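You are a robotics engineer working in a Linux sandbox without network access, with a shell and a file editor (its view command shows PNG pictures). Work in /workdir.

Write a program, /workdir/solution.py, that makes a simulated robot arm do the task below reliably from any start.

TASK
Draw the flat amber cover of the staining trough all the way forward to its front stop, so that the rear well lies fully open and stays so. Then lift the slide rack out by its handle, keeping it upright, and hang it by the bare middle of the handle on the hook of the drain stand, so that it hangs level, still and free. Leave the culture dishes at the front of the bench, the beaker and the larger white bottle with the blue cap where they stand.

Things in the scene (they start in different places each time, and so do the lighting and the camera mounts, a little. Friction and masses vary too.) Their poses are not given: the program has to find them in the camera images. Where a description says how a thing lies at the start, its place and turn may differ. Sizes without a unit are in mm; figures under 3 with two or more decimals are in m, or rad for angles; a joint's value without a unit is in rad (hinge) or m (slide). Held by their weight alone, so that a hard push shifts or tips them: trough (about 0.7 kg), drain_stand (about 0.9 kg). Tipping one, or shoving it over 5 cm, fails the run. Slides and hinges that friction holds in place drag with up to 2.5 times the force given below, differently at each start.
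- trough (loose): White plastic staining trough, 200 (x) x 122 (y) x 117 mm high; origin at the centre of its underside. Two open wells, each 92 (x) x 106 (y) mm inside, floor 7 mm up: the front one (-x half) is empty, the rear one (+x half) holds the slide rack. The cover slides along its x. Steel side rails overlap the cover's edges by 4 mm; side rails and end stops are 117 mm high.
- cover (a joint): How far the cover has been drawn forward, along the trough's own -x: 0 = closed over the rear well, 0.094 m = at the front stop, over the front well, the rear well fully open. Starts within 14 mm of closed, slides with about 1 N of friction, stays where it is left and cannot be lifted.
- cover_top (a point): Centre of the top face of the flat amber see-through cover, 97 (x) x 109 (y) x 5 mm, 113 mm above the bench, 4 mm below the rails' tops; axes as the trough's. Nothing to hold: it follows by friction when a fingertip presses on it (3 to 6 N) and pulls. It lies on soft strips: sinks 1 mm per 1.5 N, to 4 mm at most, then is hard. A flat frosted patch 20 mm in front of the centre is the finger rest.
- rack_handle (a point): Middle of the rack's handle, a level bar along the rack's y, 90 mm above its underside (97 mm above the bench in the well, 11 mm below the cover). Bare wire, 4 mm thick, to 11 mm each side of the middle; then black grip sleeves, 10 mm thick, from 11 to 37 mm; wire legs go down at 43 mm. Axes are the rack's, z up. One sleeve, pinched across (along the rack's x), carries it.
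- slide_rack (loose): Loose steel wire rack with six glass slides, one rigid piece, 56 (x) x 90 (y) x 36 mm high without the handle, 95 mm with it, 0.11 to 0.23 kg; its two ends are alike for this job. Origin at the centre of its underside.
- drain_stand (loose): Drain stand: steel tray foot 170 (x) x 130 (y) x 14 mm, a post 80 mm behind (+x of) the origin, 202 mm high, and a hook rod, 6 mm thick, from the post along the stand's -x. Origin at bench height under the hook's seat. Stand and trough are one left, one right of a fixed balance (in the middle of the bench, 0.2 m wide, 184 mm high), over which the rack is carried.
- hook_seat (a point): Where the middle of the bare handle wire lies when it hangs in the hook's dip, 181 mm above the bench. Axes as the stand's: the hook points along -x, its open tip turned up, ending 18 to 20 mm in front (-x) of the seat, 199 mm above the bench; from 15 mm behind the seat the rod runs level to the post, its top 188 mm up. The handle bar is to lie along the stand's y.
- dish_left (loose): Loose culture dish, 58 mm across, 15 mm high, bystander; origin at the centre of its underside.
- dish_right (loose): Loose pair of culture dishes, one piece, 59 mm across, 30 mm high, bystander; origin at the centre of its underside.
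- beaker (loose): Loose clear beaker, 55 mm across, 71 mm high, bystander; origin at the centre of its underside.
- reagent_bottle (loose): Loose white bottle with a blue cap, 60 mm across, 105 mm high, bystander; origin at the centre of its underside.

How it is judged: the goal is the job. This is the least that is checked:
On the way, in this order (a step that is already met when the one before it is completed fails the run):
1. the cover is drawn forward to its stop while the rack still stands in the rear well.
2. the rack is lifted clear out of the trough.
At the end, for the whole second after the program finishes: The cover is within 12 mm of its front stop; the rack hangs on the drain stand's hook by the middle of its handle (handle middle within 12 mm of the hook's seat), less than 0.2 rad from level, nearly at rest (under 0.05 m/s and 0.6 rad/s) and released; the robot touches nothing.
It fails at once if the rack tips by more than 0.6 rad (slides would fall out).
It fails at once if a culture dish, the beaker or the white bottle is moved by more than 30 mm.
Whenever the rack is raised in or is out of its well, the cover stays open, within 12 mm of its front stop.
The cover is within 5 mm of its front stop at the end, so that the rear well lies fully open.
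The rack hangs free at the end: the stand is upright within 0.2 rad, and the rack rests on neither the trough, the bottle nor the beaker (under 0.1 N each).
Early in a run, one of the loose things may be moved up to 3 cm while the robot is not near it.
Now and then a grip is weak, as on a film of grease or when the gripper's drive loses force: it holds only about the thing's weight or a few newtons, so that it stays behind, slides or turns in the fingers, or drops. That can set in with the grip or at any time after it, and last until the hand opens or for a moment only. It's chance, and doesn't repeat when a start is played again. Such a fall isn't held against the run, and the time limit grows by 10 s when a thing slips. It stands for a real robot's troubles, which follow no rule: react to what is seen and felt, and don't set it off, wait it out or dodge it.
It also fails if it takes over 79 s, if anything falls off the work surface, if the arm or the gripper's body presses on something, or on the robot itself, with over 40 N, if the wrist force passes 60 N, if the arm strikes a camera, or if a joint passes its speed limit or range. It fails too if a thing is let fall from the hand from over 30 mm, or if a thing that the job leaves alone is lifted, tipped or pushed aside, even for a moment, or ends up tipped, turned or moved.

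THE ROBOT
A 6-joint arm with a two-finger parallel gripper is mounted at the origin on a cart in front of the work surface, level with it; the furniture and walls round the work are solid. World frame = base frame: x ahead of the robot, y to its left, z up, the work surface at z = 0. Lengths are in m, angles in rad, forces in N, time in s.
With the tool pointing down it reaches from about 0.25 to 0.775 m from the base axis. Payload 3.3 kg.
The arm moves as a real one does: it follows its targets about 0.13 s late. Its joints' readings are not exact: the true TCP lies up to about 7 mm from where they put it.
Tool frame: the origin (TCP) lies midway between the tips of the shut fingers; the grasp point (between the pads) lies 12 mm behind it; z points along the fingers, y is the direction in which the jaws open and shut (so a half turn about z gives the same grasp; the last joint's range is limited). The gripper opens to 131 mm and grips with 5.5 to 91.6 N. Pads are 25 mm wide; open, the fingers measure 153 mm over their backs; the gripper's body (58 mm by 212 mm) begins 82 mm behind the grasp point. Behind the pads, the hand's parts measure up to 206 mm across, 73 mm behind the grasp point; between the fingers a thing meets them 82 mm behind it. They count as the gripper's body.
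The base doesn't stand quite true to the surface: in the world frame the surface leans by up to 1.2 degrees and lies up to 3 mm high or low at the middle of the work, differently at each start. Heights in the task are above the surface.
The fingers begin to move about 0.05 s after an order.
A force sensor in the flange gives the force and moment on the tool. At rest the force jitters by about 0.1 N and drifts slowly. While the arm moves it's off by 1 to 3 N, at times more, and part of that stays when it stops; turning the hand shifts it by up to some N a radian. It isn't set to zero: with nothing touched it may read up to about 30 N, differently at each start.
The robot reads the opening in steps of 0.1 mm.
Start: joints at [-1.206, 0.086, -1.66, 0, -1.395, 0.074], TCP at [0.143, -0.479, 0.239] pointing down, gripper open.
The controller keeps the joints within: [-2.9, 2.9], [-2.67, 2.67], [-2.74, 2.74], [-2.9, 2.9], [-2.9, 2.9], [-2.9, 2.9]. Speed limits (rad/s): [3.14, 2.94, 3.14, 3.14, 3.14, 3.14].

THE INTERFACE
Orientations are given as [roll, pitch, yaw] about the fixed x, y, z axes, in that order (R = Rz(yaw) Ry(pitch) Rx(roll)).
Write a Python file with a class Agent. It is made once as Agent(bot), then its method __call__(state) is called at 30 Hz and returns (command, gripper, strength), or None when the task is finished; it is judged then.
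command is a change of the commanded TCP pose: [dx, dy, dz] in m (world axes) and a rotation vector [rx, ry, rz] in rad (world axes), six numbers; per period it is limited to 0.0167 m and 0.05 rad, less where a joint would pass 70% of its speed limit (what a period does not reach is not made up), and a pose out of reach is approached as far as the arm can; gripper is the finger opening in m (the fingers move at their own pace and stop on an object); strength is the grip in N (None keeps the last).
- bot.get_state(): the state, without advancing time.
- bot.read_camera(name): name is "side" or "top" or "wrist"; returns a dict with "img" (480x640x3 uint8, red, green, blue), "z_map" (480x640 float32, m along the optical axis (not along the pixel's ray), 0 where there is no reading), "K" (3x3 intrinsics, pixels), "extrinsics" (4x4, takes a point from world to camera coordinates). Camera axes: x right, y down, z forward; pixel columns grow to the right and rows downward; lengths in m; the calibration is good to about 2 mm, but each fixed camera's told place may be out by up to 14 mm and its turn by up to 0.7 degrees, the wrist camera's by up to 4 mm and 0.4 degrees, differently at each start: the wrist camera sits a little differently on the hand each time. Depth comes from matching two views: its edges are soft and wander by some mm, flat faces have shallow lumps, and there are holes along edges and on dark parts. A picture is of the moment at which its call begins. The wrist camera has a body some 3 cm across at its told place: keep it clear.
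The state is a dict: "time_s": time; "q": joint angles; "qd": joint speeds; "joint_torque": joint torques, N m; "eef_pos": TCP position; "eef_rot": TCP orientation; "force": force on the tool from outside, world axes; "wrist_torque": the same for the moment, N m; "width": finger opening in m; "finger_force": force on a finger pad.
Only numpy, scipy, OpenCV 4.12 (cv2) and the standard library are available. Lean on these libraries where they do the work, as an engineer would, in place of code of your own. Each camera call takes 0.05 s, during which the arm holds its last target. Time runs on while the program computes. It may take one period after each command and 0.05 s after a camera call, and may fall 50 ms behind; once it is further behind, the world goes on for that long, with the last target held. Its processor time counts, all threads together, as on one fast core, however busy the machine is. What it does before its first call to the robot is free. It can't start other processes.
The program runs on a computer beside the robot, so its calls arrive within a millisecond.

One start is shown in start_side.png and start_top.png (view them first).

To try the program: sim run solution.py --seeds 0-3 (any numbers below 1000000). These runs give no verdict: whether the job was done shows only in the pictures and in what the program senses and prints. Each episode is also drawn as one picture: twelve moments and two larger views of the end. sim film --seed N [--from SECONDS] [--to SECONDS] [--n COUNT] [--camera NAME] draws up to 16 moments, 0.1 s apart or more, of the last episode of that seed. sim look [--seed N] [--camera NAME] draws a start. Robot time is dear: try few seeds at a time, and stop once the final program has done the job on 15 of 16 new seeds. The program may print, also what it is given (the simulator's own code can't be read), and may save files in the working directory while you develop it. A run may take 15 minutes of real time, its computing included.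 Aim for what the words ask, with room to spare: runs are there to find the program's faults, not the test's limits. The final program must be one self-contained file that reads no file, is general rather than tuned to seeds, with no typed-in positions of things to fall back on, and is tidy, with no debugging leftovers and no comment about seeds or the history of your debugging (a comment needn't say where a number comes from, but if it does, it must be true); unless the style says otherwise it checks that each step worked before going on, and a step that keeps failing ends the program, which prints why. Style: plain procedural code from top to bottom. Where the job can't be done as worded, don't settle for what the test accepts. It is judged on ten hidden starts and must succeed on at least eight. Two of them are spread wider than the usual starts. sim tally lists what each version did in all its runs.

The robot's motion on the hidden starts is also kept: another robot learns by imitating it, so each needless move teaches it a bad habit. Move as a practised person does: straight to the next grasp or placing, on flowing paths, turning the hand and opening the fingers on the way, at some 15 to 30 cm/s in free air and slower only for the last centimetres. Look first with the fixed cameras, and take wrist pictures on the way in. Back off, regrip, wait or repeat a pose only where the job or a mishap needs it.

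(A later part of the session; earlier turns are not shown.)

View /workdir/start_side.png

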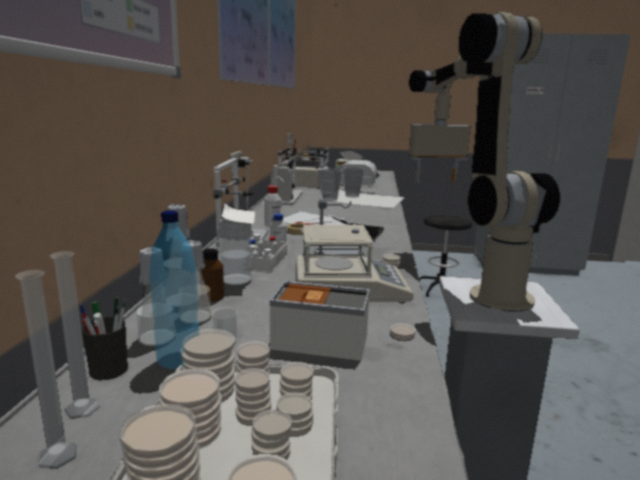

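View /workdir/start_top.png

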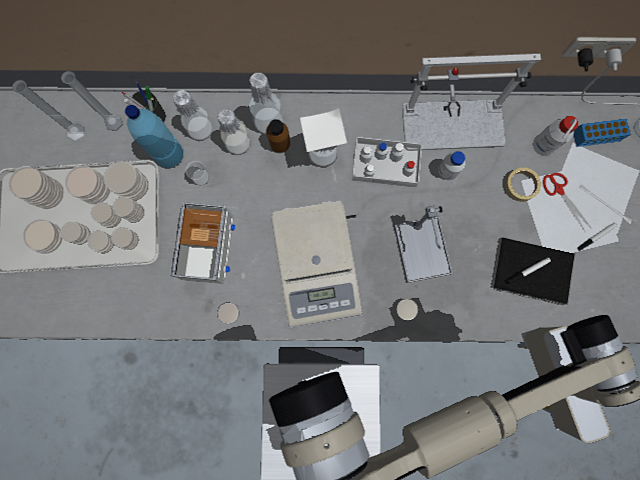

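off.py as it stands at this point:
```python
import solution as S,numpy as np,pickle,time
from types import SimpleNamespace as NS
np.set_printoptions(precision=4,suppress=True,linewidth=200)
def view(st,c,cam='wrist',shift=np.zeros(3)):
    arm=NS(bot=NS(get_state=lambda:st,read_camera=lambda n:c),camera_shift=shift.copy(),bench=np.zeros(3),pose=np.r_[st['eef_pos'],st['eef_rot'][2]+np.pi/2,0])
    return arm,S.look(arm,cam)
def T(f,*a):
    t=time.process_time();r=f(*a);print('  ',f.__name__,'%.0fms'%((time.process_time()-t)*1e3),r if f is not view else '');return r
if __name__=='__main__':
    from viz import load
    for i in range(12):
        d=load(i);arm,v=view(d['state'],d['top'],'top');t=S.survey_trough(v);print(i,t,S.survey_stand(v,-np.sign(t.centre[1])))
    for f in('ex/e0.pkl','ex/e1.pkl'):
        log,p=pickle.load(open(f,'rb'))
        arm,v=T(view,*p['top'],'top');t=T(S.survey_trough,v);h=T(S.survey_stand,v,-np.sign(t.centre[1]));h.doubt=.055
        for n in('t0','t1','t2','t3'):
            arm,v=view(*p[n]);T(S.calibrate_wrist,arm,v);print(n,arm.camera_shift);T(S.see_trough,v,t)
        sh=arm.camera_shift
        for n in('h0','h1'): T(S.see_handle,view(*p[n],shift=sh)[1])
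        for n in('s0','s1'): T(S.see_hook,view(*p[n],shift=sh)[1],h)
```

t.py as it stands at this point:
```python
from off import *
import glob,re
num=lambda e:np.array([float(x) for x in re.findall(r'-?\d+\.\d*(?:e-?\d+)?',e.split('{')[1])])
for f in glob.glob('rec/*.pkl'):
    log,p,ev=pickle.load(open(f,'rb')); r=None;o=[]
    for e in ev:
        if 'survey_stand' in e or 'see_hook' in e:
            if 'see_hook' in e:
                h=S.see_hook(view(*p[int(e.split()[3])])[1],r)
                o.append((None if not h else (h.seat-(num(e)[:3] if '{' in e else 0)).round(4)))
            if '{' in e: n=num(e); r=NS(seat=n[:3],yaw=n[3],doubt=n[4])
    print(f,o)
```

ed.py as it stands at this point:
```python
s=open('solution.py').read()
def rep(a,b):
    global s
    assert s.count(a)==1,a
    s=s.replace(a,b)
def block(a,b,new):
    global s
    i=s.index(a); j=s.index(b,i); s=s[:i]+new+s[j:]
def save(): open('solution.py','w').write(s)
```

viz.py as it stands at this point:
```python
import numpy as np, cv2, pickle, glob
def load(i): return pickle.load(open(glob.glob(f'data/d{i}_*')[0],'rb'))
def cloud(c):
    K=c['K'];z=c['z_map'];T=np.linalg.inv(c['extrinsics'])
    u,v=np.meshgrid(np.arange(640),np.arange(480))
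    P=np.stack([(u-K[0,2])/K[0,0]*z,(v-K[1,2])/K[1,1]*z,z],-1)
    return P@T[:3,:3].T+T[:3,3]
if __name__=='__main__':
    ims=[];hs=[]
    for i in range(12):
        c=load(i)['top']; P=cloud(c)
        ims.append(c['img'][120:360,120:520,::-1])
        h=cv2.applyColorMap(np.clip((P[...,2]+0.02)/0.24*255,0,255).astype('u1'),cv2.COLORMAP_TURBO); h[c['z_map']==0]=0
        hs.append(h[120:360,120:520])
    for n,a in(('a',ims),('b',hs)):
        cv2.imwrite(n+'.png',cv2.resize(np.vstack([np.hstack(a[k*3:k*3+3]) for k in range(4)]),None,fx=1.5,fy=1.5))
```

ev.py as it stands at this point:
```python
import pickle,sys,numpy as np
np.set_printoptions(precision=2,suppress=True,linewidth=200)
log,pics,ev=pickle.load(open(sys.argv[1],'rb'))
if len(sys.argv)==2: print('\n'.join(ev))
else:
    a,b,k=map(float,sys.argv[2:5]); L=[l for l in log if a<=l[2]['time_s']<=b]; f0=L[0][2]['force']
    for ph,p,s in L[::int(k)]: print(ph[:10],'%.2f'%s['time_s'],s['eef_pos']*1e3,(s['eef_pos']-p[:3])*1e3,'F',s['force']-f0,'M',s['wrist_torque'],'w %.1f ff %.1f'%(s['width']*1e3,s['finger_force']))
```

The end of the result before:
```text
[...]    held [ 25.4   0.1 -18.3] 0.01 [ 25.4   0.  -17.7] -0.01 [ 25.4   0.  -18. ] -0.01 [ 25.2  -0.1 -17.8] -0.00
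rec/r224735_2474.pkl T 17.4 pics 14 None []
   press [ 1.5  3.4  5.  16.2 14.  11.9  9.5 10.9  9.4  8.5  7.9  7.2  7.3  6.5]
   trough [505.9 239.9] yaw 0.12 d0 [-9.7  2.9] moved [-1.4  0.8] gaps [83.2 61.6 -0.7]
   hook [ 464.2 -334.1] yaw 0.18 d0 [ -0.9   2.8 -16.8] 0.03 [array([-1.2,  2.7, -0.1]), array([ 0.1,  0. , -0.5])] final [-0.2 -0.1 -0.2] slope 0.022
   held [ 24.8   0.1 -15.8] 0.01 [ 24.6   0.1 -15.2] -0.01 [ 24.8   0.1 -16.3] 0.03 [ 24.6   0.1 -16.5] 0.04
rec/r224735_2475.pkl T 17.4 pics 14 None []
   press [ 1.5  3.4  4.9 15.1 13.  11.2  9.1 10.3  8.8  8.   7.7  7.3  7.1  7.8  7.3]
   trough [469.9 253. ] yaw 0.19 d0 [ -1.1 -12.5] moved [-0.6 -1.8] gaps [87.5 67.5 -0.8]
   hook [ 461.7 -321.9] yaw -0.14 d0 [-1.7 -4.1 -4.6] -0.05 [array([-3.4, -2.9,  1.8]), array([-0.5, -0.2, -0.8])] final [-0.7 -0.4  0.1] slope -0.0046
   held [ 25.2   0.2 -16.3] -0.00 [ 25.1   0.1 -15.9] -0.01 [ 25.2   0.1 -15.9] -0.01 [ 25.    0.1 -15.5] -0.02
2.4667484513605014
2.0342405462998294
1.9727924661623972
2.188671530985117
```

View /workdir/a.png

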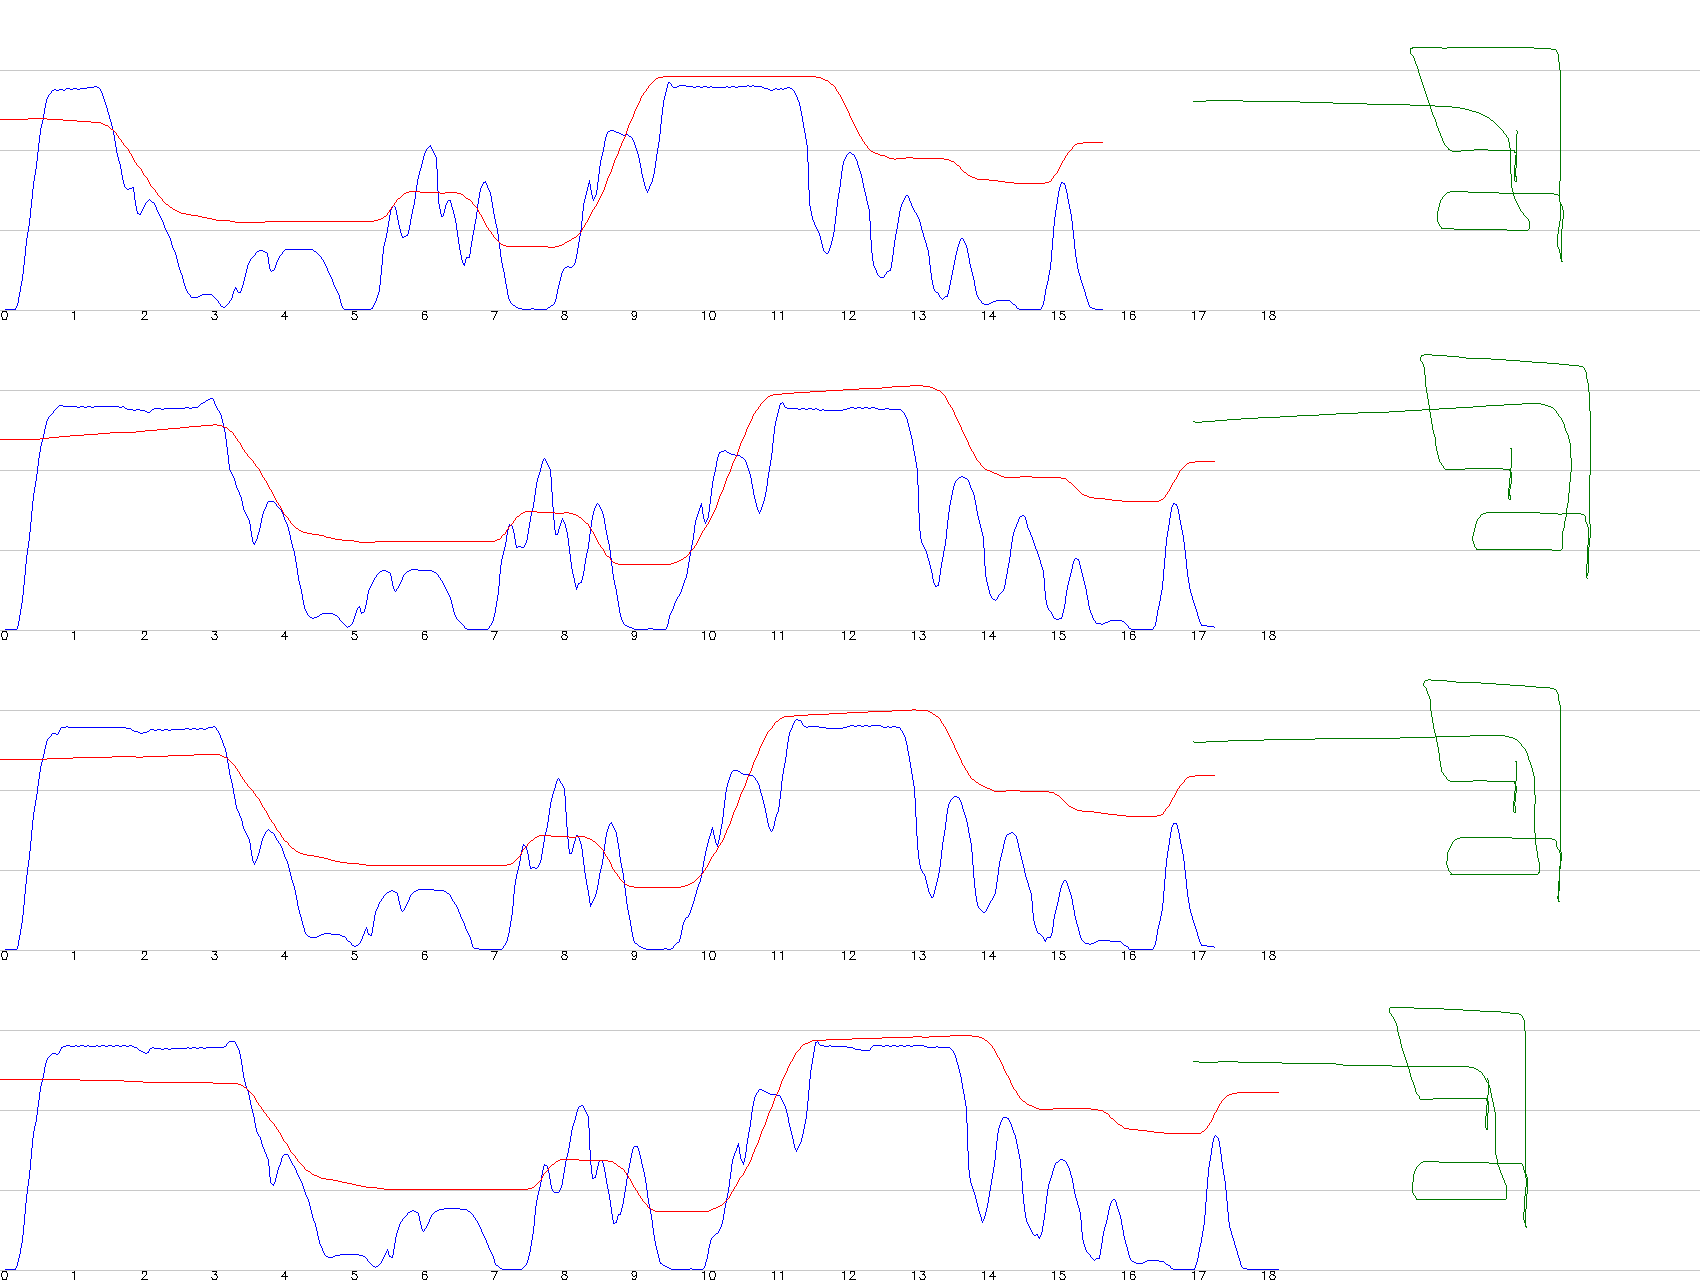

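```bash
cd /workdir; cat > t.py <<'E'
from off import *
import glob
for f in glob.glob('rec/*.pkl'):
    log,p,ev=pickle.load(open(f,'rb'))
    t=S.survey_trough(view(*p[0][:3])[1]); print([ (lambda r:r and round(r.gap*1e3,1))(S.see_trough(view(*p[i])[1],t)) for i in(3,5)])
E
python3 t.py; cat solution.py; python3 -m pyflakes solution.py; awk 'length>115' solution.py
```

```text
[np.float64(-0.7), np.float64(-1.6)]
[np.float64(-0.6), np.float64(-1.5)]
[np.float64(-1.2), np.float64(-0.1)]
[np.float64(-0.8), np.float64(-0.1)]
"""Open the staining trough's cover, lift the slide rack out and hang it on the drain stand.

The job is the generator `job` near the end; every `yield` under it is one control period.
The hand points down with its jaws along the x of the thing it works on. It holds the rack by
the sleeve farther from the wrist camera, which thus sees the other sleeve and the hook together.
"""
from itertools import combinations
from types import SimpleNamespace

import cv2
import numpy as np
from scipy import ndimage
from scipy.optimize import least_squares
from scipy.spatial import cKDTree
from scipy.spatial.transform import Rotation

cv2.setNumThreads(1)

DT = 1 / 30
UP = np.array([0.0, 0.0, 1.0])
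LAST_JOINT_LIMIT = 2.86         # rad, a little inside its range
ARM_OFFSET = 0.037              # the arm's plane passes the base axis at this distance
HAND_DOWN = Rotation.from_euler("xyz", [np.pi, 0, -np.pi / 2])

# Sizes of the things (m).
COVER_TOP = 0.113
COVER_STIFFNESS = 1500          # N/m
COVER_SINK = 0.004
RAIL_INNER_EDGE = 0.0505        # from the trough's centre line
TROUGH_HALF_LENGTH = 0.100
TROUGH_WIDTH = 0.122
STOP_THICKNESS = 0.0045
FINGER_REST = 0.0285            # behind the cover's front edge
WELL_OFFSET = 0.048             # a well's centre, from the trough's
HANDLE_HEIGHT = 0.090           # above the rack's underside
SLEEVE_OFFSET = 0.024           # a sleeve's centre, from the handle's middle
SLEEVE_RADIUS = 0.005
SEAT_HEIGHT = 0.181
ROD_TOP = 0.188
ROD_RADIUS = 0.003
POST_TO_SEAT = 0.080
TIP_TO_SEAT = 0.019
BALANCE_TOP = 0.184
BALANCE_HALF_WIDTH = 0.100
FINGER_HALF_WIDTH = 0.0125
# The hook rod's axis from its tip towards the post, as (x, z) about the seat.
HOOK_AXIS = np.array([(-16.5, 15), (-14.5, 6), (-10.5, -1), (-5, -4.2), (0, -5),
                      (5, -4.2), (10, -1), (15, 4), (60, 4)]) / 1000

# How the job is done (m, m/s, N).
FREE_SPEED = 0.28
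PRESS_FORCE = 9.0               # also holds the trough down, which a stiff cover would drag along
GRIP_FORCE = 40.0
GRIP_OPENING = 0.030
GRIP_OFFSET = 0.025             # the pads' centre, from the handle's middle
GRIP_DEPTH = 0.016              # the fingertips, below the handle bar
CARRY_HEIGHT = BALANCE_TOP + HANDLE_HEIGHT + 0.032      # of the handle
THREAD_HEIGHT = 0.031           # the handle above the seat as it passes over the hook's tip
THREAD_START = 0.068            # the handle in front of the seat as the rack comes down
LOOK_START = 0.092              # the same at the end of the carry, where the rack must not hide the tip
SEATING_TILT = 0.025            # rad: the hook's touch tips the held rack back by about this
STILL_SWING = 0.028             # rad: the largest swing left on the hook
SWING_PERIOD = 0.58             # s
TRIES = 4
LATEST = 72.0                   # s: no more waiting after this


class Failure(Exception):
    """The job cannot go on; the text says why."""


class Slip(Exception):
    """The rack is no longer held well enough to go on with this grip."""


def axes(yaw):
    """The level x and y axes of a thing turned by yaw."""
    c, s = np.cos(yaw), np.sin(yaw)
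    return np.array([c, s, 0.0]), np.array([-s, c, 0.0])


def wrap(angle, period):
    return (angle + period / 2) % period - period / 2


def at_height(point, bench, height):
    """The point moved up or down to the given height above the bench plane."""
    return np.array([point[0], point[1], bench @ [point[0], point[1], 1] + height])


# ------------------------------------------------------------------ motion
# A pose is [x, y, z, yaw, lean]: the jaws lie along the heading yaw, and the hand leans about it.
# Moves are queued as steps per period and add up where they overlap, which rounds the corners.

def hand_rotation(yaw, lean):
    return Rotation.from_euler("xz", [lean, yaw]) * HAND_DOWN


def goal(arm):
    return arm.pose + arm.steps.sum(axis=0)


def possible_yaw(position, yaw):
    """The yaw nearest to the wanted one that the last joint allows at this position."""
    base = np.arctan2(position[1], position[0]) + ARM_OFFSET / np.hypot(position[0], position[1])
    return max(yaw, base + np.pi / 2 - LAST_JOINT_LIMIT)


def move(arm, position=None, yaw=None, lean=None, speed=FREE_SPEED, least=0.4):
    """Queue a smooth move on to a new goal, taking at least `least` seconds; returns its time."""
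    old = goal(arm)
    new = np.r_[old[:3] if position is None else position,
                old[3] if yaw is None else yaw, old[4] if lean is None else lean]
    new[3] = possible_yaw(new[:3], new[3])
    change = new - old
    cruise = max(np.linalg.norm(change[:3]) / speed, np.linalg.norm(change[3:]) / 0.9)
    ramp = max(min(cruise, 0.55), least / 2)
    count = int(np.ceil((max(cruise, ramp) + ramp) / DT))
    t = (np.arange(count) + 0.5) * DT
    pace = np.sin(np.pi / 2 * np.minimum(np.minimum(t, t[::-1]) / ramp, 1)) ** 2
    arm.steps = np.pad(arm.steps, ((0, max(count - len(arm.steps), 0)), (0, 0)))
    arm.steps[:count] += np.outer(pace / pace.sum(), change)
    return count * DT


def halt(arm):
    """Drop the queued moves and brake."""
    arm.steps = np.outer([0.7, 0.4, 0.15], arm.steps[:1].sum(axis=0))


def tick(arm, nudge=0.0):
    """Spend one period on the queued moves, with an extra rise of `nudge`."""
    step = arm.steps[:1].sum(axis=0)
    step[2] += nudge
    arm.steps = arm.steps[1:]
    turn = hand_rotation(*(arm.pose + step)[3:]) * hand_rotation(*arm.pose[3:]).inv()
    arm.pose = arm.pose + step
    yield np.r_[step[:3], turn.as_rotvec()], arm.opening, GRIP_FORCE
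    if arm.holding and arm.state["width"] < SLEEVE_RADIUS:
        raise Slip("the rack left the fingers")


def follow(arm, until_left=0.0):
    """Follow the queued moves until only `until_left` seconds of them remain."""
    while len(arm.steps) * DT > until_left:
        yield from tick(arm)


def wait(arm, seconds):
    for _ in range(round(seconds / DT)):
        yield from tick(arm)


def follow_gently(arm, limit, until_left=0.0):
    """Like `follow`, but brakes and returns False if the wrist force changes by over `limit`."""
    free = arm.state["force"].copy()
    while len(arm.steps) * DT > until_left:
        yield from tick(arm)
        if np.linalg.norm(arm.state["force"] - free) > limit:
            halt(arm)
            return False
    return True


def press_force(arm):
    """What the two shut fingertips press with together."""
    return 2 * arm.state["finger_force"]


def creep_down(arm, speed, floor, rise):
    """Sink until something is touched (True) or the fingertips are down at the height `floor`.
    A touch is a `rise` in the upward force, or any force on the pads of an empty hand."""
    forces = []
    while arm.state["eef_pos"][2] > floor:
        planned = -arm.steps[:1, 2].sum()
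        yield from tick(arm, -max(speed * DT - planned, 0))
        forces.append(arm.state["force"][2])
        if len(forces) > 5 and np.mean(forces[-2:]) - np.median(forces[-18:-3]) > rise:
            return True
        if not arm.holding and press_force(arm) > 0.5:
            return True
    return False


def hold_height(arm, height):
    """Take back the part of a descent that the lagging arm has not made yet."""
    arm.steps[:, 2] = 0
    yield from tick(arm, height - arm.pose[2])


# ------------------------------------------------------------------ seeing

def fit_bench(points, band):
    """The bench's plane z = a x + b y + c as [a, b, c]; None if too little of it is in view."""
    points = points[(abs(points[:, 2]) < 0.04) & (points[:, 0] > 0.28) & (points[:, 0] < 0.8)]
    if len(points) < 400:
        return None
    design, z = np.c_[points[:, :2], np.ones(len(points))], points[:, 2]
    picks = np.random.default_rng(0).integers(len(z), size=(120, 3))
    planes = (np.linalg.pinv(design[picks]) @ z[picks, None])[..., 0]
    support = (abs(planes @ design.T - z) < band).sum(axis=1)
    plane = planes[np.argmax(support * (np.hypot(planes[:, 0], planes[:, 1]) < 0.05))]
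    for _ in range(2):
        near = abs(design @ plane - z) < band
        plane = np.linalg.lstsq(design[near], z[near], rcond=None)[0]
    return plane


def look(arm, camera="wrist"):
    """A picture with its points in the world, the bench plane, and heights above that plane."""
    state = arm.bot.get_state()
    shot = arm.bot.read_camera(camera)
    hand = Rotation.from_euler("xyz", state["eef_rot"]).as_matrix()
    mount = np.linalg.inv(shot["extrinsics"])
    origin = mount[:3, 3] + (hand @ arm.camera_shift if camera == "wrist" else 0)
    depth = shot["z_map"]
    to_ray = (mount[:3, :3] @ np.linalg.inv(shot["K"])).astype(np.float32)
    rows, cols = np.ogrid[:depth.shape[0], :depth.shape[1]]
    rays = (cols[..., None].astype(np.float32) * to_ray[:, 0]
            + (rows[..., None].astype(np.float32) * to_ray[:, 1] + to_ray[:, 2]))
    points = rays * depth[..., None] + origin.astype(np.float32)

    bench = fit_bench(points[::7, ::7].reshape(-1, 3), 0.001 + 0.002 * origin[2])
    if bench is None:
        bench = arm.bench
    elif camera == "wrist":
        arm.bench = bench
    height = points @ np.float32([-bench[0], -bench[1], 1]) - np.float32(bench[2])
    height[depth == 0] = np.nan
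    return SimpleNamespace(hsv=cv2.cvtColor(shot["img"], cv2.COLOR_RGB2HSV), depth=depth, rays=rays,
                           origin=origin, focal=shot["K"][0, 0], points=points, bench=bench,
                           height=height, tcp=state["eef_pos"], hand=hand, yaw=arm.pose[3])


def on_level(view, mask, height):
    """Where the masked pixels' rays meet the level `height` above the bench."""
    normal = np.array([-view.bench[0], -view.bench[1], 1])
    rays = view.rays[mask]
    return view.origin + rays * ((view.bench[2] + height - normal @ view.origin) / (rays @ normal))[:, None]


def largest_blob(mask):
    count, labels, stats, _ = cv2.connectedComponentsWithStats(mask.astype(np.uint8))
    return labels == 1 + np.argmax(stats[1:, cv2.CC_STAT_AREA]) if count > 1 else mask


def amber(view):
    return cv2.inRange(view.hsv, (4, 85, 35), (26, 255, 255)) > 0


def rectangle(points):
    """Centre, heading of the long side, length and width of the level rectangle round points."""
    centre, (a, b), angle = cv2.minAreaRect(np.float32(points[:, :2] * 1000))
    return (np.r_[centre, 0] / 1000, np.radians(angle + (90 if b > a else 0)),
            max(a, b) / 1000, min(a, b) / 1000)


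def edge(points, outward, along):
    """How far out the points' straight edge lies in the direction `outward`."""
    strips = np.floor(points @ along / 0.004).astype(int)
    strips -= strips.min()
    return np.median(ndimage.maximum(points @ outward, strips, np.unique(strips)))


def calibrate_wrist(arm, view):
    """Correct the wrist camera's told place by where it sees the shut fingers."""
    near = (view.depth > 0) & (view.depth < np.linalg.norm(view.tcp - view.origin))
    local = (view.points[near] - view.tcp) @ view.hand
    pads = local[amber(view)[near] & (abs(local[:, 2] + 0.025) < 0.015)
                 & (abs(local[:, 1]) < 0.012) & (local[:, 0] > 0)]
    if len(pads) > 100:
        error = np.r_[np.median(pads[:, :2], axis=0) - [FINGER_HALF_WIDTH, 0], 0]
        arm.camera_shift = arm.camera_shift - error
        view.origin = view.origin - view.hand @ error
        view.points = view.points - np.float32(view.hand @ error)


def survey_trough(view):
    """The trough's rough place in the top picture."""
    labels, _ = ndimage.label((abs(view.height - COVER_TOP) < 0.02) & (view.points[..., 0] > 0.25))
    amber_pixels = np.bincount(labels[amber(view)], minlength=1)
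    for label in np.flatnonzero(amber_pixels[1:] > 400) + 1:
        centre, yaw, length, width = rectangle(view.points[labels == label])
        if abs(length - 2 * TROUGH_HALF_LENGTH) < 0.03 and abs(width - TROUGH_WIDTH) < 0.03:
            return SimpleNamespace(centre=centre, yaw=wrap(yaw, np.pi))
    return None


def survey_stand(view, side):
    """The hook's rough place in the top picture, on the given side of the balance."""
    x, y = view.points[..., 0], view.points[..., 1]
    labels, _ = ndimage.label(view.height > 0.15)
    head = (abs(view.height - 0.197) < 0.015) & (x > 0.3) & (x < 0.74) & (side * y > BALANCE_HALF_WIDTH)
    for label in np.argsort(-np.bincount(labels[head], minlength=1))[:5]:
        blob = labels == label
        if label and (blob & head).sum() > 8 and blob.sum() < 400 and view.height[blob].max() < 0.23:
            post = np.median(view.points[blob & head], axis=0)
            break
    else:
        return None
    # From this far the thin rod shows mostly as a streak without depth.
    spokes = (post - on_level(view, ~(view.height < 0.12), ROD_TOP))[:, :2]
    reach, heading = np.hypot(*spokes.T), np.arctan2(spokes[:, 1], spokes[:, 0])
    heading = heading[(reach > 0.04) & (reach < 0.1) & (abs(heading) < 0.9)]
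    yaw = np.median(heading) if len(heading) > 10 else 0.0
    return SimpleNamespace(seat=at_height(post - POST_TO_SEAT * axes(yaw)[0], view.bench, SEAT_HEIGHT), yaw=yaw,
                           doubt=0.055)


def see_trough(view, rough):
    """The trough's pose in a wrist picture, and the gap between its cover and the front stop."""
    level = abs(view.height - COVER_TOP - 0.001) < 0.008
    unbroken = cv2.morphologyEx(np.uint8(level), cv2.MORPH_CLOSE, np.ones((5, 5), np.uint8))
    unbroken = cv2.dilate(unbroken, np.ones((9, 9), np.uint8)) > 0
    cover = largest_blob(amber(view) & unbroken & ~(view.height > COVER_TOP + 0.01))
    if cover.sum() < 5000:
        return None
    top = np.nanmedian(view.height[cover])
    outline = cover & (cv2.erode(np.uint8(cover), np.ones((3, 3), np.uint8)) == 0)
    rim = on_level(view, outline, top)
    yaw = rough.yaw + wrap(rectangle(rim)[1] - rough.yaw, np.pi / 2)
    ex, ey = axes(yaw)
    centre_y = RAIL_INNER_EDGE - edge(rim, -ey, ex)
    cover_front = -edge(rim, -ex, ey)
    walls = on_level(view, level, COVER_TOP + 0.004)
    ahead = cover_front - walls @ ex
    walls = walls[(abs(walls @ ey - centre_y) < 0.04) & (ahead > -0.02) & (ahead < 0.115)]
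    if len(walls) < 200:
        return None
    front = -edge(walls, -ex, ey)
    centre = (front + TROUGH_HALF_LENGTH) * ex + centre_y * ey
    if np.linalg.norm((centre - rough.centre)[:2]) > 0.06:
        return None
    rest = at_height((cover_front + FINGER_REST) * ex + centre_y * ey, view.bench, top)
    return SimpleNamespace(centre=centre, yaw=yaw, rest=rest, gap=cover_front - front - STOP_THICKNESS)


def see_sleeves(view):
    """Centres and axes of the dark raised blobs that have a grip sleeve's size, best first."""
    behind = cv2.dilate(view.depth, np.ones((41, 41), np.uint8))
    raised = view.depth < behind - 0.025
    value = cv2.blur(view.hsv[..., 2], (3, 3))
    found = []
    for limit in (30, 42, 56, 72, 90, 110):
< truncated lines 349-417 >
...wide) else np.inf)
        rods.append(points[pieces == piece][rows < end])
    rods = [rod for rod in rods if len(rod) > 80 and rectangle(rod)[3] < 0.012]
    if not rods:
        return None
    rod = max(rods, key=lambda piece: rectangle(piece)[2])
    rod = rod[::len(rod) // 300 + 1]
    yaw = rough.yaw + wrap(rectangle(rod)[1] - rough.yaw, np.pi)
    ex, ey = axes(yaw)
    behind = rod @ ex - (rod @ ex).min()
    if behind.max() < 0.045:
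        return None
    start = ((rod @ ex).min() + TIP_TO_SEAT) * ex + np.median(rod @ ey) * ey
    start[2] = np.percentile(rod[behind > 0.036, 2], 80) - ROD_TOP + SEAT_HEIGHT

    dense = np.concatenate([np.linspace(a, b, int(np.linalg.norm(b - a) / 0.0003))
                            for a, b in zip(HOOK_AXIS, HOOK_AXIS[1:])])
    tree = cKDTree(dense)

    def misfit(guess):
        along, across = axes(guess[3] / 30)
        offset = rod - guess[:3] / 1000
        in_plane = tree.query(np.c_[offset @ along, offset[:, 2]])[0]
        return (np.hypot(in_plane, offset @ across) - ROD_RADIUS) * 1000

    fit = least_squares(misfit, np.r_[start * 1000, yaw * 30], loss="cauchy", f_scale=0.7, max_nfev=15)
    seat = fit.x[:3] / 1000
    if np.mean(abs(fit.fun) < 1.2) < 0.7 or abs(seat[2] - start[2]) > 0.003 or ((rod - seat) @ ex).min() > -0.004:
        return None
    return SimpleNamespace(seat=seat, yaw=fit.x[3] / 30, doubt=0.012)


def keep_looking(arm, see, what):
    """Take wrist pictures, while the queued moves go on, until `see` finds its thing in one."""
    for _ in range(TRIES + 2):
        found = see(look(arm))
        if found:
            return found
        yield from wait(arm, 0.2)
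    raise Failure(f"cannot make out {what}")


# ------------------------------------------------------------------ the steps of the job

def reach_cover(arm, rough):
    """Travel to the trough with the fingers shut, and measure it on the way down."""
    arm.opening = 0.0
    above = at_height(rough.centre + 0.015 * axes(rough.yaw)[0], arm.bench, BALANCE_TOP + 0.055)
    move(arm, above, rough.yaw)
    yield from follow(arm, 0.65)
    move(arm, at_height(above, arm.bench, COVER_TOP + 0.04), least=1.1)
    yield from follow(arm, 0.5)

    def see(view):
        calibrate_wrist(arm, view)
        return see_trough(view, rough)

    return (yield from keep_looking(arm, see, "the trough's cover"))


def press_along(arm, force, seconds):
    """Follow the queued moves for a time, keeping the press at `force` or a little more."""
    for _ in range(round(seconds / DT)):
        press = press_force(arm)
        error = np.clip(press - np.clip(press, force, force + 4), -4, 3)
        yield from tick(arm, 0.0008 * error * DT)


def pull(arm, trough, force):
    """Pull the pressed cover to its stop; a look on the way shows how well it follows."""
    def aim(seen, fingertips):
        stroke = -(seen.gap + 0.004) * axes(seen.yaw)[0]
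        stroke[2] = arm.bench[:2] @ stroke[:2]
        return fingertips + stroke

    end = aim(trough, goal(arm)[:3])
    seconds = move(arm, end, speed=0.075, least=0.7)
    if trough.gap > 0.04:
        yield from press_along(arm, force, 0.7)
        view = look(arm)
        seen = see_trough(view, trough)
        if seen:
            if np.linalg.norm(seen.centre - trough.centre) > 0.006:
                force += 6
            forward = -axes(seen.yaw)[0]
            # The fingertips must not slide on to the front stop.
            extra = min((aim(seen, view.tcp) - end) @ forward, FINGER_REST / 2)
            move(arm, goal(arm)[:3] + extra * forward, least=0.8)
        seconds = len(arm.steps) * DT
    yield from press_along(arm, force, seconds + 0.15)


def draw_cover(arm, trough):
    """Press on the finger rest and pull, until the cover is seen at its front stop."""
    for attempt in range(TRIES):
        move(arm, trough.rest + 0.007 * UP, trough.yaw, speed=0.16, least=0.8)
        yield from follow(arm, 0.1)
        if not (yield from creep_down(arm, 0.018, trough.rest[2] - 0.010, rise=3.0)):
            raise Failure("the fingertips find no cover to press on")
        deeper = max(COVER_SINK - press_force(arm) / COVER_STIFFNESS, 0)
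        yield from hold_height(arm, arm.state["eef_pos"][2] - deeper + 0.0008)
        yield from pull(arm, trough, PRESS_FORCE + 2 * attempt)
        trough = yield from keep_looking(arm, lambda view: see_trough(view, trough), "the drawn cover")
        if trough.gap < 0.002:
            return trough
        move(arm, goal(arm)[:3] + 0.012 * UP)
        yield from follow(arm, 0.1)
    raise Failure(f"the cover stays {trough.gap * 1000:.0f} mm short of its front stop")


def find_rack(arm):
    """Find the handle of the rack below the empty hand, from a second viewpoint if need be."""
    handle = see_handle(look(arm))
    if handle:
        return handle
    move(arm, goal(arm)[:3] + 0.04 * axes(goal(arm)[3])[1] + 0.05 * UP, lean=0.0)
    yield from follow(arm)
    return (yield from keep_looking(arm, see_handle, "an upright rack below the hand"))


def reach_well(arm, trough):
    """Leave the cover for the rear well, opening the fingers and finding the handle on the way."""
    ex, ey = axes(trough.yaw)
    rise = move(arm, goal(arm)[:3] + 0.033 * UP, least=0.6)
    yield from wait(arm, rise / 2)
    arm.opening = GRIP_OPENING
    above = trough.centre + WELL_OFFSET * ex + GRIP_OFFSET * ey
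    move(arm, np.r_[above[:2], goal(arm)[2]], trough.yaw, speed=0.22)
    yield from follow(arm, 0.45)
    handle = see_handle(look(arm))
    if not handle:
        yield from follow(arm)
        handle = yield from find_rack(arm)
    return handle


def grip(arm, handle):
    """Come down over the far sleeve and pinch it."""
    if possible_yaw(handle.middle, handle.yaw) - handle.yaw > 0.08:     # take it half a turn round
        handle.yaw, handle.slope = handle.yaw + np.pi, -handle.slope
    along = np.cos(handle.slope) * axes(handle.yaw)[1] + np.sin(handle.slope) * UP
    target = handle.middle + GRIP_OFFSET * along - GRIP_DEPTH * UP
    move(arm, np.r_[target[:2], goal(arm)[2]], handle.yaw, 0.0, speed=0.2)
    yield from follow(arm, 0.3)
    move(arm, target, speed=0.15, least=0.8)
    if not (yield from follow_gently(arm, 10.0)):
        raise Slip("the hand met something on its way down to the handle")
    yield from wait(arm, 0.1)
    arm.opening = 0.0
    yield from wait(arm, 0.3)
    if abs(arm.state["width"] - 2 * SLEEVE_RADIUS) > 0.004:
        raise Slip(f"the fingers closed to {arm.state['width'] * 1000:.0f} mm, not on the sleeve")
    arm.holding = True
    arm.held = hand_rotation(*arm.pose[3:]).inv().apply(handle.middle - target)
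    arm.held_slope = handle.slope


def handle_goal(arm):
    """Where the queued moves take the held handle's middle."""
    return goal(arm)[:3] + hand_rotation(*goal(arm)[3:]).apply(arm.held)


def move_handle(arm, place, yaw, lean=None, **pace):
    """Queue a move that brings the held handle's middle to `place`."""
    lean = goal(arm)[4] if lean is None else lean
    yaw = possible_yaw(place + GRIP_OFFSET * axes(yaw)[1], yaw)
    return move(arm, place - hand_rotation(yaw, lean).apply(arm.held), yaw, lean, **pace)


def lift(arm, handle, trough):
    """Raise the rack to carrying height, squared between the rails if it stands in a well.
    If it catches, or gives in the fingers as they take its weight, set it down again."""
    ex, ey = axes(trough.yaw)
    place, yaw, gripped = handle.middle, handle.yaw, goal(arm)
    for well in (trough.centre + WELL_OFFSET * ex, trough.centre - WELL_OFFSET * ex):
        if np.linalg.norm((place - well)[:2]) < 0.035:
            place, yaw = np.r_[well[:2], place[2]], yaw + wrap(trough.yaw - yaw, np.pi)
    move_handle(arm, place + 0.010 * UP, yaw, least=0.5)
    yield from follow(arm, 0.25)
    top = max(at_height(place, arm.bench, CARRY_HEIGHT)[2], place[2] + 0.025)
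    seconds = move_handle(arm, np.r_[place[:2], top], yaw, speed=0.22, least=1.0)
    free = yield from follow_gently(arm, 8.0, seconds - 0.4)
    seen = see_held_handle(look(arm)) if free else None
    sunk = max(seen.middle[2] - arm.held[2], 0) if seen else 0.0
    gave = seen and (sunk > 0.005 or abs(seen.slope - arm.held_slope) > 0.15)
    if free and not gave and (yield from follow_gently(arm, 8.0, 0.5)):
        return
    halt(arm)
    move(arm, np.r_[goal(arm)[:2], gripped[2] + 0.002 + sunk], speed=0.1)
    yield from follow_gently(arm, 8.0)
    raise Slip("the rack caught, or gave in the fingers, as it was lifted")


def look_at_hook(arm, hook):
    """Measure the hook and the held handle in one picture."""
    def see(view):
        seen = see_held_handle(view)
        if seen:
            arm.held = seen.middle
            if abs(seen.slope - arm.held_slope) > 0.08:     # one sleeve shows only a gross turn
                arm.held_slope = seen.slope
        return see_hook(view, hook)

    return (yield from keep_looking(arm, see, "the stand's hook"))


def move_to_hook(arm, hook, ahead, above, **pace):
    """Queue a move of the handle to a place in front of and above the seat, levelling the rack."""
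    ex, ey = axes(hook.yaw)
    lean = np.clip(arm.bench[:2] @ ey[:2] + SEATING_TILT - arm.held_slope, -0.5, 0.2)
    move_handle(arm, hook.seat - ahead * ex + above * UP, hook.yaw, lean, **pace)


def carry(arm, hook):
    """Carry the rack over the balance, bring it down in front of the hook and pass it over the tip."""
    high = max(CARRY_HEIGHT - SEAT_HEIGHT, handle_goal(arm)[2] - hook.seat[2])
    move_to_hook(arm, hook, LOOK_START, high)
    yield from follow(arm, 0.3)
    try:
        hook = yield from look_at_hook(arm, hook)
    except Failure:                                     # perhaps hidden under the rack
        move_to_hook(arm, hook, LOOK_START + 0.035, high)
        hook = yield from look_at_hook(arm, hook)
    if (hook.seat - handle_goal(arm)) @ axes(hook.yaw)[0] < THREAD_START - 0.01:    # still over the tip
        move_to_hook(arm, hook, THREAD_START, high)
        yield from follow(arm, 0.1)
    move_to_hook(arm, hook, THREAD_START, THREAD_HEIGHT, speed=0.2)
    if not (yield from follow_gently(arm, 10.0, 0.25)):
        raise Failure("the rack meets something as it comes down before the hook")
    hook = yield from look_at_hook(arm, hook)
    move_to_hook(arm, hook, THREAD_START, THREAD_HEIGHT)
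    move_to_hook(arm, hook, 0.0, THREAD_HEIGHT, speed=0.14)
    if not (yield from follow_gently(arm, 8.0, 0.2)):
        raise Failure("the rack meets something on its way over the hook")
    return hook


def unhook(arm, hook):
    """Raise a badly hung rack off the rod and bring it above the seat."""
    move(arm, goal(arm)[:3] + (hook.seat[2] + THREAD_HEIGHT - handle_goal(arm)[2]) * UP, speed=0.1)
    yield from follow(arm, 0.2)
    move_to_hook(arm, hook, 0.0, THREAD_HEIGHT, speed=0.1)
    yield from follow(arm, 0.1)


def hang(arm, hook):
    """Lower the handle into the hook's dip until the hook bears it."""
    hook = yield from look_at_hook(arm, hook)
    move_to_hook(arm, hook, 0.0, 0.004, least=0.7)
    yield from follow(arm, 0.1)
    yield from creep_down(arm, 0.010, goal(arm)[2] - 0.012, rise=1.6)
    yield from hold_height(arm, arm.state["eef_pos"][2] + 0.0003)
    return hook


def let_go(arm):
    """Open the fingers and draw them straight back."""
    arm.holding = False
    arm.opening = GRIP_OPENING
    yield from wait(arm, 0.2)
    move(arm, goal(arm)[:3] - hand_rotation(*goal(arm)[3:]).apply([0, 0, 0.05]), speed=0.15)
    yield from follow(arm)


def watch_rack(arm):
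    """Watch the hanging rack for half a swing: its handle's mean pose, and the swing's size."""
    times, handles = [], []
    for k in range(3):
        yield from wait(arm, SWING_PERIOD / 4 - 0.05 if k else 0)
        handles.append((yield from keep_looking(arm, see_handle, "the hanging rack")))
        times.append(arm.bot.get_state()["time_s"])
    phase = 2 * np.pi * np.array(times) / SWING_PERIOD
    wave = np.c_[np.cos(phase), np.sin(phase), np.ones(3)]
    a, b, slope = np.linalg.lstsq(wave, [handle.slope for handle in handles], rcond=0.1)[0]
    middle = np.mean([handle.middle for handle in handles], axis=0)
    return SimpleNamespace(middle=middle, yaw=handles[1].yaw, slope=slope), np.hypot(a, b)


def on_hook(handle, hook):
    offset = handle.middle - hook.seat
    return np.linalg.norm(offset[:2]) < 0.06 and -0.01 < offset[2] < 0.025


def job(arm):
    view = look(arm, "top")
    arm.bench = view.bench
    trough = survey_trough(view)
    if not trough:
        raise Failure("cannot find the trough")
    side = -np.sign(trough.centre[1])
    hook = survey_stand(view, side)
    if not hook:
        raise Failure("cannot find the drain stand")

    trough = yield from reach_cover(arm, trough)
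    trough = yield from draw_cover(arm, trough)
    moved = survey_stand(look(arm, "top"), side)        # the stand may have been shifted meanwhile
    if moved and np.linalg.norm(moved.seat - hook.seat) < 0.06:
        hook = moved
    handle = yield from reach_well(arm, trough)

    for _ in range(TRIES):
        try:
            yield from grip(arm, handle)
            if on_hook(handle, hook):
                yield from unhook(arm, hook)
            else:
                yield from lift(arm, handle, trough)
                hook = yield from carry(arm, hook)
            hook = yield from hang(arm, hook)
        except Slip as slip:
            print(f"At {arm.state['time_s']:.1f} s {slip}.")
            halt(arm)
        yield from let_go(arm)
        handle = yield from find_rack(arm)

        while on_hook(handle, hook):
            handle, swing = yield from watch_rack(arm)
            if np.linalg.norm(handle.middle - hook.seat) > 0.008 or abs(handle.slope) > 0.13 or swing > 0.12:
                print("The rack hangs badly; taking it up again.")
                break
            if swing < STILL_SWING:
                print("The cover is open and the rack hangs still on the hook.")
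                return
            if arm.state["time_s"] > LATEST:
                raise Failure("the rack keeps swinging")
    raise Failure("the rack does not stay in the fingers or on the hook")


class Agent:
    def __init__(self, bot):
        state = bot.get_state()
        pose = np.r_[state["eef_pos"], state["eef_rot"][2] + np.pi / 2, 0.0]
        self.arm = SimpleNamespace(bot=bot, state=state, pose=pose, steps=np.zeros((0, 5)),
                                   opening=state["width"], holding=False, held=None, held_slope=0.0,
                                   camera_shift=np.zeros(3), bench=np.zeros(3))
        self.job = job(self.arm)

    def __call__(self, state):
        self.arm.state = state
        try:
            return next(self.job, None)
        except Failure as failure:
            print(f"Stopped: {failure}.")
            return None
        if abs(span - 2 * SLEEVE_OFFSET) < 0.005 and min(abs(axis_a @ (b - a)), abs(axis_b @ (b - a))) > 0.93 * span:
```

```bash
cd /workdir; cp solution.py prev.py; python3 - <<'E'
from ed import *
import ed
block('''    """The trough's rough place in the top picture."""''',"def survey_stand",'''    """The trough's rough place in the top picture, from its nearly shut cover."""
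    labels, _ = ndimage.label(amber(view) & (abs(view.height - COVER_TOP) < 0.02) & (view.points[..., 0] > 0.25))
    for label in np.flatnonzero(np.bincount(labels.ravel())[1:] > 500) + 1:
        centre, yaw, length, width = rectangle(view.points[labels == label])
        if length < 0.125 and width > 0.075:
            yaw = wrap(yaw, np.pi / 2)
            return SimpleNamespace(centre=centre - 0.04 * axes(yaw)[0], yaw=yaw)
    return None


''')
rep("TROUGH_WIDTH = 0.122\n","")
rep('''    """The hook's rough place in the top picture, on the given side of the balance."""''','''    """The hook's rough place in the top picture, on the given side of the balance.
    Its `doubt` is how far from there a later picture is searched."""''')
rep('''    return SimpleNamespace(seat=at_height(post - POST_TO_SEAT * axes(yaw)[0], view.bench, SEAT_HEIGHT), yaw=yaw,
                           doubt=0.055)''','''    seat = at_height(post - POST_TO_SEAT * axes(yaw)[0], view.bench, SEAT_HEIGHT)
    return SimpleNamespace(seat=seat, yaw=yaw, doubt=0.055)''')
block("    unbroken = cv2.morph","    if cover.sum() < 5000",'''    near_level = cv2.dilate(np.uint8(level), np.ones((11, 11), np.uint8)) > 0     # spans holes in the depth
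    cover = largest_blob(amber(view) & near_level & ~(view.height > COVER_TOP + 0.01))
''')
rep("rough.centre)[:2]) > 0.06","rough.centre)[:2]) > 0.08")
rep('''        if abs(span - 2 * SLEEVE_OFFSET) < 0.005 and min(abs(axis_a @ (b - a)), abs(axis_b @ (b - a))) > 0.93 * span:''','''        in_line = min(abs(axis_a @ (b - a)), abs(axis_b @ (b - a))) > 0.93 * span
        if in_line and abs(span - 2 * SLEEVE_OFFSET) < 0.005:''')
rep('''    def misfit(guess):
        along, across = axes(guess[3] / 30)
        offset = rod - guess[:3] / 1000
        in_plane = tree.query(np.c_[offset @ along, offset[:, 2]])[0]
        return (np.hypot(in_plane, offset @ across) - ROD_RADIUS) * 1000

    fit = least_squares(misfit, np.r_[start * 1000, yaw * 30], loss="cauchy", f_scale=0.7, max_nfev=15)
    seat = fit.x[:3] / 1000
    if np.mean(abs(fit.fun) < 1.2) < 0.7 or abs(seat[2] - start[2]) > 0.003 or ((rod - seat) @ ex).min() > -0.004:
        return None
''','''    def misfit(guess):      # in mm; the yaw is scaled to the mm that it moves the rod by
        along, across = axes(guess[3] / 30)
        offset = rod - guess[:3] / 1000
        in_plane = tree.query(np.c_[offset @ along, offset[:, 2]])[0]
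        return (np.hypot(in_plane, offset @ across) - ROD_RADIUS) * 1000

    fit = least_squares(misfit, np.r_[start * 1000, yaw * 30], loss="cauchy", f_scale=0.7, max_nfev=15)
    seat = fit.x[:3] / 1000
    dip_in_view = ((rod - seat) @ ex).min() < -0.004
    if not dip_in_view or np.mean(abs(fit.fun) < 1.2) < 0.7 or abs(seat[2] - start[2]) > 0.003:
        return None
''')
rep("TRIES = 4","TRIES = 5"); rep("range(TRIES + 2)","range(TRIES)")
rep("SEATING_TILT =","MOST_LEAN = 0.5                 # rad: of the hand, away from the handle's middle\nSEATING_TILT =")
rep("arm.held_slope, -0.5, 0.2)","arm.held_slope, -MOST_LEAN, 0.2)")
block("def grip(","    yield from follow(arm, 0.3)",'''def on_hook(handle, hook):
    offset = handle.middle - hook.seat
    return np.linalg.norm(offset[:2]) < 0.06 and -0.01 < offset[2] < 0.025


def under_hook(handle, hook):
    offset = handle.middle - hook.seat
    return np.linalg.norm(offset[:2]) < 0.13 and offset[2] < -0.04


def grip(arm, handle, hook):
    """Come down over the far sleeve and pinch it, leaning clear of the hook if the rack fell under it."""
    if possible_yaw(handle.middle, handle.yaw) - handle.yaw > 0.08:     # take it half a turn round
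        handle.yaw, handle.slope = handle.yaw + np.pi, -handle.slope
    lean = -MOST_LEAN if under_hook(handle, hook) else 0.0
    along = np.cos(handle.slope) * axes(handle.yaw)[1] + np.sin(handle.slope) * UP
    target = handle.middle + GRIP_OFFSET * along + hand_rotation(handle.yaw, lean).apply([0, 0, GRIP_DEPTH])
    move(arm, np.r_[target[:2], goal(arm)[2]], handle.yaw, lean, speed=0.2)
''')
rep("arm.held_slope = handle.slope","arm.held_slope = handle.slope - lean")
i=ed.s.rindex("def on_hook"); j=ed.s.index("def job("); ed.s=ed.s[:i]+ed.s[j:]
rep("def lift(arm, handle, trough):","def lift(arm, handle, trough, hook):")
rep('''    move_handle(arm, place + 0.010 * UP, yaw, least=0.5)
''','''    if under_hook(handle, hook):        # over the tray's rim and out from under the tip first
        yield from wait(arm, move_handle(arm, place + 0.025 * UP, yaw) / 2)
        back = axes(hook.yaw)[0]
        place = place + 0.015 * UP - max(THREAD_START - (hook.seat - place) @ back, 0) * back
    move_handle(arm, place + 0.010 * UP, yaw, least=0.5)
''')
rep('''    """Measure the hook and the held handle in one picture."""''','''    """Update the hook's pose and the handle's place in the hand from one picture."""''')
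rep('''    return (yield from keep_looking(arm, see, "the stand's hook"))''','''    found = yield from keep_looking(arm, see, "the stand's hook")
    hook.seat, hook.yaw, hook.doubt = found.seat, found.yaw, found.doubt''')
ed.s=ed.s.replace("hook = yield from","yield from").replace("    return hook\n","")
rep("yield from grip(arm, handle)","yield from grip(arm, handle, hook)")
rep("lift(arm, handle, trough)\n","lift(arm, handle, trough, hook)\n")
save()
E
cat > t.py <<'E'
from off import *
import prev,glob
from viz import load
V=[view(d['state'],d['top'],'top')[1] for d in map(load,range(12))]+[view(*pickle.load(open(f,'rb'))[1][0][:3])[1] for f in glob.glob('rec/*.pkl')]
for v in V:
    a,b=S.survey_trough(v),prev.survey_trough(v); print((a.centre-b.centre)*1e3,round(a.yaw-b.yaw,3))
E
python3 t.py
t(){ FAULT="$2" OUT=f$1.py python3 mk.py; sim run f$1.py --seeds $1-$1 > o$1.txt; }
t 50 "(('carry',),'p[2]<0.24 and p[0]<0.6',0.014,6)" &
t 51 "(('carry',),'p[2]<0.21',0.014,6)" &
t 52 "(('lift',),'True',0.0101,25)" &
t 53 "(('carry',),'0.16<abs(p[1])<0.19',0.0101,25)" &
wait
for i in 50 51 52 53; do cat o$i.txt; python3 ev.py $(grep -o 'rec/r[0-9_]*.pkl' o$i.txt) | sed -n '/FAULT/,$p' | grep -v FAULT | cut -c1-150 | head -24; done
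```

```text
[-0.6216 -1.3449  0.    ] 0.033
[-4.4975 -4.2813  0.    ] -0.043
[-2.5889 -1.3968  0.    ] 0.014
[ 6.3306 -0.2375  0.    ] -0.001
[ 2.7721 -0.3315  0.    ] 0.024
[ 5.6344 -3.1337  0.    ] 0.028
[0.4193 3.0082 0.    ] 0.001
[-1.3363 -2.831   0.    ] -0.01
[ 6.7289 -1.7591  0.    ] -0.005
[ 0.7136 -1.265   0.    ] 0.001
[-2.308   1.8662  0.    ] -0.015
[ 5.3355 -0.1842  0.    ] 0.035
[-2.8645 -0.0327  0.    ] -0.002
[0.8783 2.2501 0.    ] 0.012
[ 1.588  -1.5067  0.    ] -0.008
[ 1.5286 -1.0979  0.    ] 0.025
seed 50: ran (24.57 s)
  peaks (forces smoothed over 0.04 s; joint_speed as a share of its limit): {'wrist_N': 16.66, 'joint_speed': 0.25}
  printed:
    At 11.2 s the rack left the fingers.
    The cover is open and the rack hangs still on the hook.
    /workdir/rec/r224871_2622.pkl shift [-0.0001 -0.0012  0.    ]
seed 50 drawn, picture: /workdir/pics/film_59_50.png
1 run
11.18 > let_go
12.08 > find_rack
12.08 see_handle pic 7 {'middle': ([0.59  , 0.2788, 0.092 ]), 'yaw': (0.3687), 'slope': (0.0045)}
12.08 > grip
14.93 > lift
15.63 see_held_handle pic 8 {'middle': ([ 0.025 ,  0.    , -0.0156]), 'slope': (0.0298)}
16.22 > carry
18.85 see_held_handle pic 9 {'middle': ([ 0.025 ,  0.0001, -0.0154]), 'slope': (0.0086)}
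18.85 see_hook pic 9 {'seat': ([ 0.5388, -0.3383,  0.1725]), 'yaw': (0.0143), 'doubt': (0.012)}
19.77 see_held_handle pic 10 {'middle': ([ 0.0252,  0.0002, -0.0159]), 'slope': (0.0159)}
19.77 see_hook pic 10 {'seat': ([ 0.5389, -0.3407,  0.1718]), 'yaw': (0.0547), 'doubt': (0.012)}
20.62 > hang
20.62 see_held_handle pic 11 {'middle': ([ 0.0251,  0.0002, -0.0158]), 'slope': (0.0158)}
20.62 see_hook pic 11 {'seat': ([ 0.5389, -0.3409,  0.1717]), 'yaw': (0.0506), 'doubt': (0.012)}
21.27 > creep_down
21.97 > let_go
22.87 > find_rack
22.87 see_handle pic 12 {'middle': ([ 0.5389, -0.3408,  0.1715]), 'yaw': (0.0551), 'slope': (0.0078)}
22.87 > watch_rack
22.87 see_handle pic 13 {'middle': ([ 0.5388, -0.3409,  0.1716]), 'yaw': (0.0542), 'slope': (0.0124)}
23.07 see_handle pic 14 {'middle': ([ 0.5388, -0.341 ,  0.1715]), 'yaw': (0.0519), 'slope': (0.0451)}
23.22 see_handle pic 15 {'middle': ([ 0.5389, -0.341 ,  0.1716]), 'yaw': (0.052), 'slope': (0.0434)}
seed 51: ran (16.55 s)
  peaks (forces smoothed over 0.04 s; joint_speed as a share of its limit): {'wrist_N': 16.88, 'joint_speed': 0.3}
  printed:
    At 12.6 s the rack left the fingers.
    Stopped: cannot make out an upright rack below the hand.
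    /workdir/rec/r224871_2628.pkl shift [-0.001   0.0018  0.    ]
seed 51 drawn, picture: /workdir/pics/film_60_51.png
1 run
12.58 > let_go
13.48 > find_rack
13.48 see_handle pic 9 None
14.00 see_handle pic 10 None
14.25 see_handle pic 11 None
14.50 see_handle pic 12 None
14.75 see_handle pic 13 None
15.00 see_handle pic 14 None
seed 52: ran (20.9 s)
  peaks (forces smoothed over 0.04 s; joint_speed as a share of its limit): {'wrist_N': 16.33, 'joint_speed': 0.31}
  printed:
    At 8.9 s the rack left the fingers.
    The cover is open and the rack hangs still on the hook.
    /workdir/rec/r224871_2621.pkl shift [0.0027 0.0008 0.    ]
seed 52 drawn, picture: /workdir/pics/film_58_52.png
1 run
8.63 see_held_handle pic 6 {'middle': ([ 0.0239, -0.0008,  0.0076]), 'slope': (0.0262)}
8.95 > let_go
9.82 > find_rack
9.82 see_handle pic 7 {'middle': ([ 0.5221, -0.229 ,  0.0879]), 'yaw': (-0.2724), 'slope': (0.0218)}
9.82 > grip
11.53 > lift
12.23 see_held_handle pic 8 {'middle': ([ 0.0253,  0.    , -0.015 ]), 'slope': (0.0491)}
12.82 > carry
15.25 see_held_handle pic 9 {'middle': ([ 0.0254,  0.    , -0.0149]), 'slope': (0.0355)}
15.25 see_hook pic 9 {'seat': ([0.5023, 0.3408, 0.1752]), 'yaw': (-0.2652), 'doubt': (0.012)}
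16.13 see_held_handle pic 10 {'middle': ([ 0.0254,  0.    , -0.0146]), 'slope': (0.0223)}
16.13 see_hook pic 10 {'seat': ([0.5027, 0.3404, 0.1756]), 'yaw': (-0.2777), 'doubt': (0.012)}
16.98 > hang
16.98 see_held_handle pic 11 {'middle': ([ 0.0254,  0.    , -0.0148]), 'slope': (0.0284)}
16.98 see_hook pic 11 {'seat': ([0.5023, 0.3411, 0.1759]), 'yaw': (-0.2891), 'doubt': (0.012)}
17.63 > creep_down
18.30 > let_go
19.20 > find_rack
19.20 see_handle pic 12 {'middle': ([0.5022, 0.3407, 0.1755]), 'yaw': (-0.2748), 'slope': (0.0151)}
19.20 > watch_rack
19.20 see_handle pic 13 {'middle': ([0.5022, 0.3407, 0.1757]), 'yaw': (-0.2799), 'slope': (0.009)}
19.40 see_handle pic 14 {'middle': ([0.5021, 0.3407, 0.1757]), 'yaw': (-0.2918), 'slope': (0.0066)}
19.55 see_handle pic 15 {'middle': ([0.5021, 0.3407, 0.1758]), 'yaw': (-0.2993), 'slope': (0.0073)}
seed 53: ran (14.78 s)
  peaks (forces smoothed over 0.04 s; joint_speed as a share of its limit): {'wrist_N': 15.36, 'joint_speed': 0.22}
  printed:
    At 10.8 s the rack left the fingers.
    Stopped: cannot make out an upright rack below the hand.
    /workdir/rec/r224871_2620.pkl shift [-0.0006  0.0012  0.    ]
seed 53 drawn, picture: /workdir/pics/film_57_53.png
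1 run
10.85 > let_go
11.72 > find_rack
11.72 see_handle pic 7 None
12.23 see_handle pic 8 None
12.48 see_handle pic 9 None
12.73 see_handle pic 10 None
12.98 see_handle pic 11 None
13.23 see_handle pic 12 None
```

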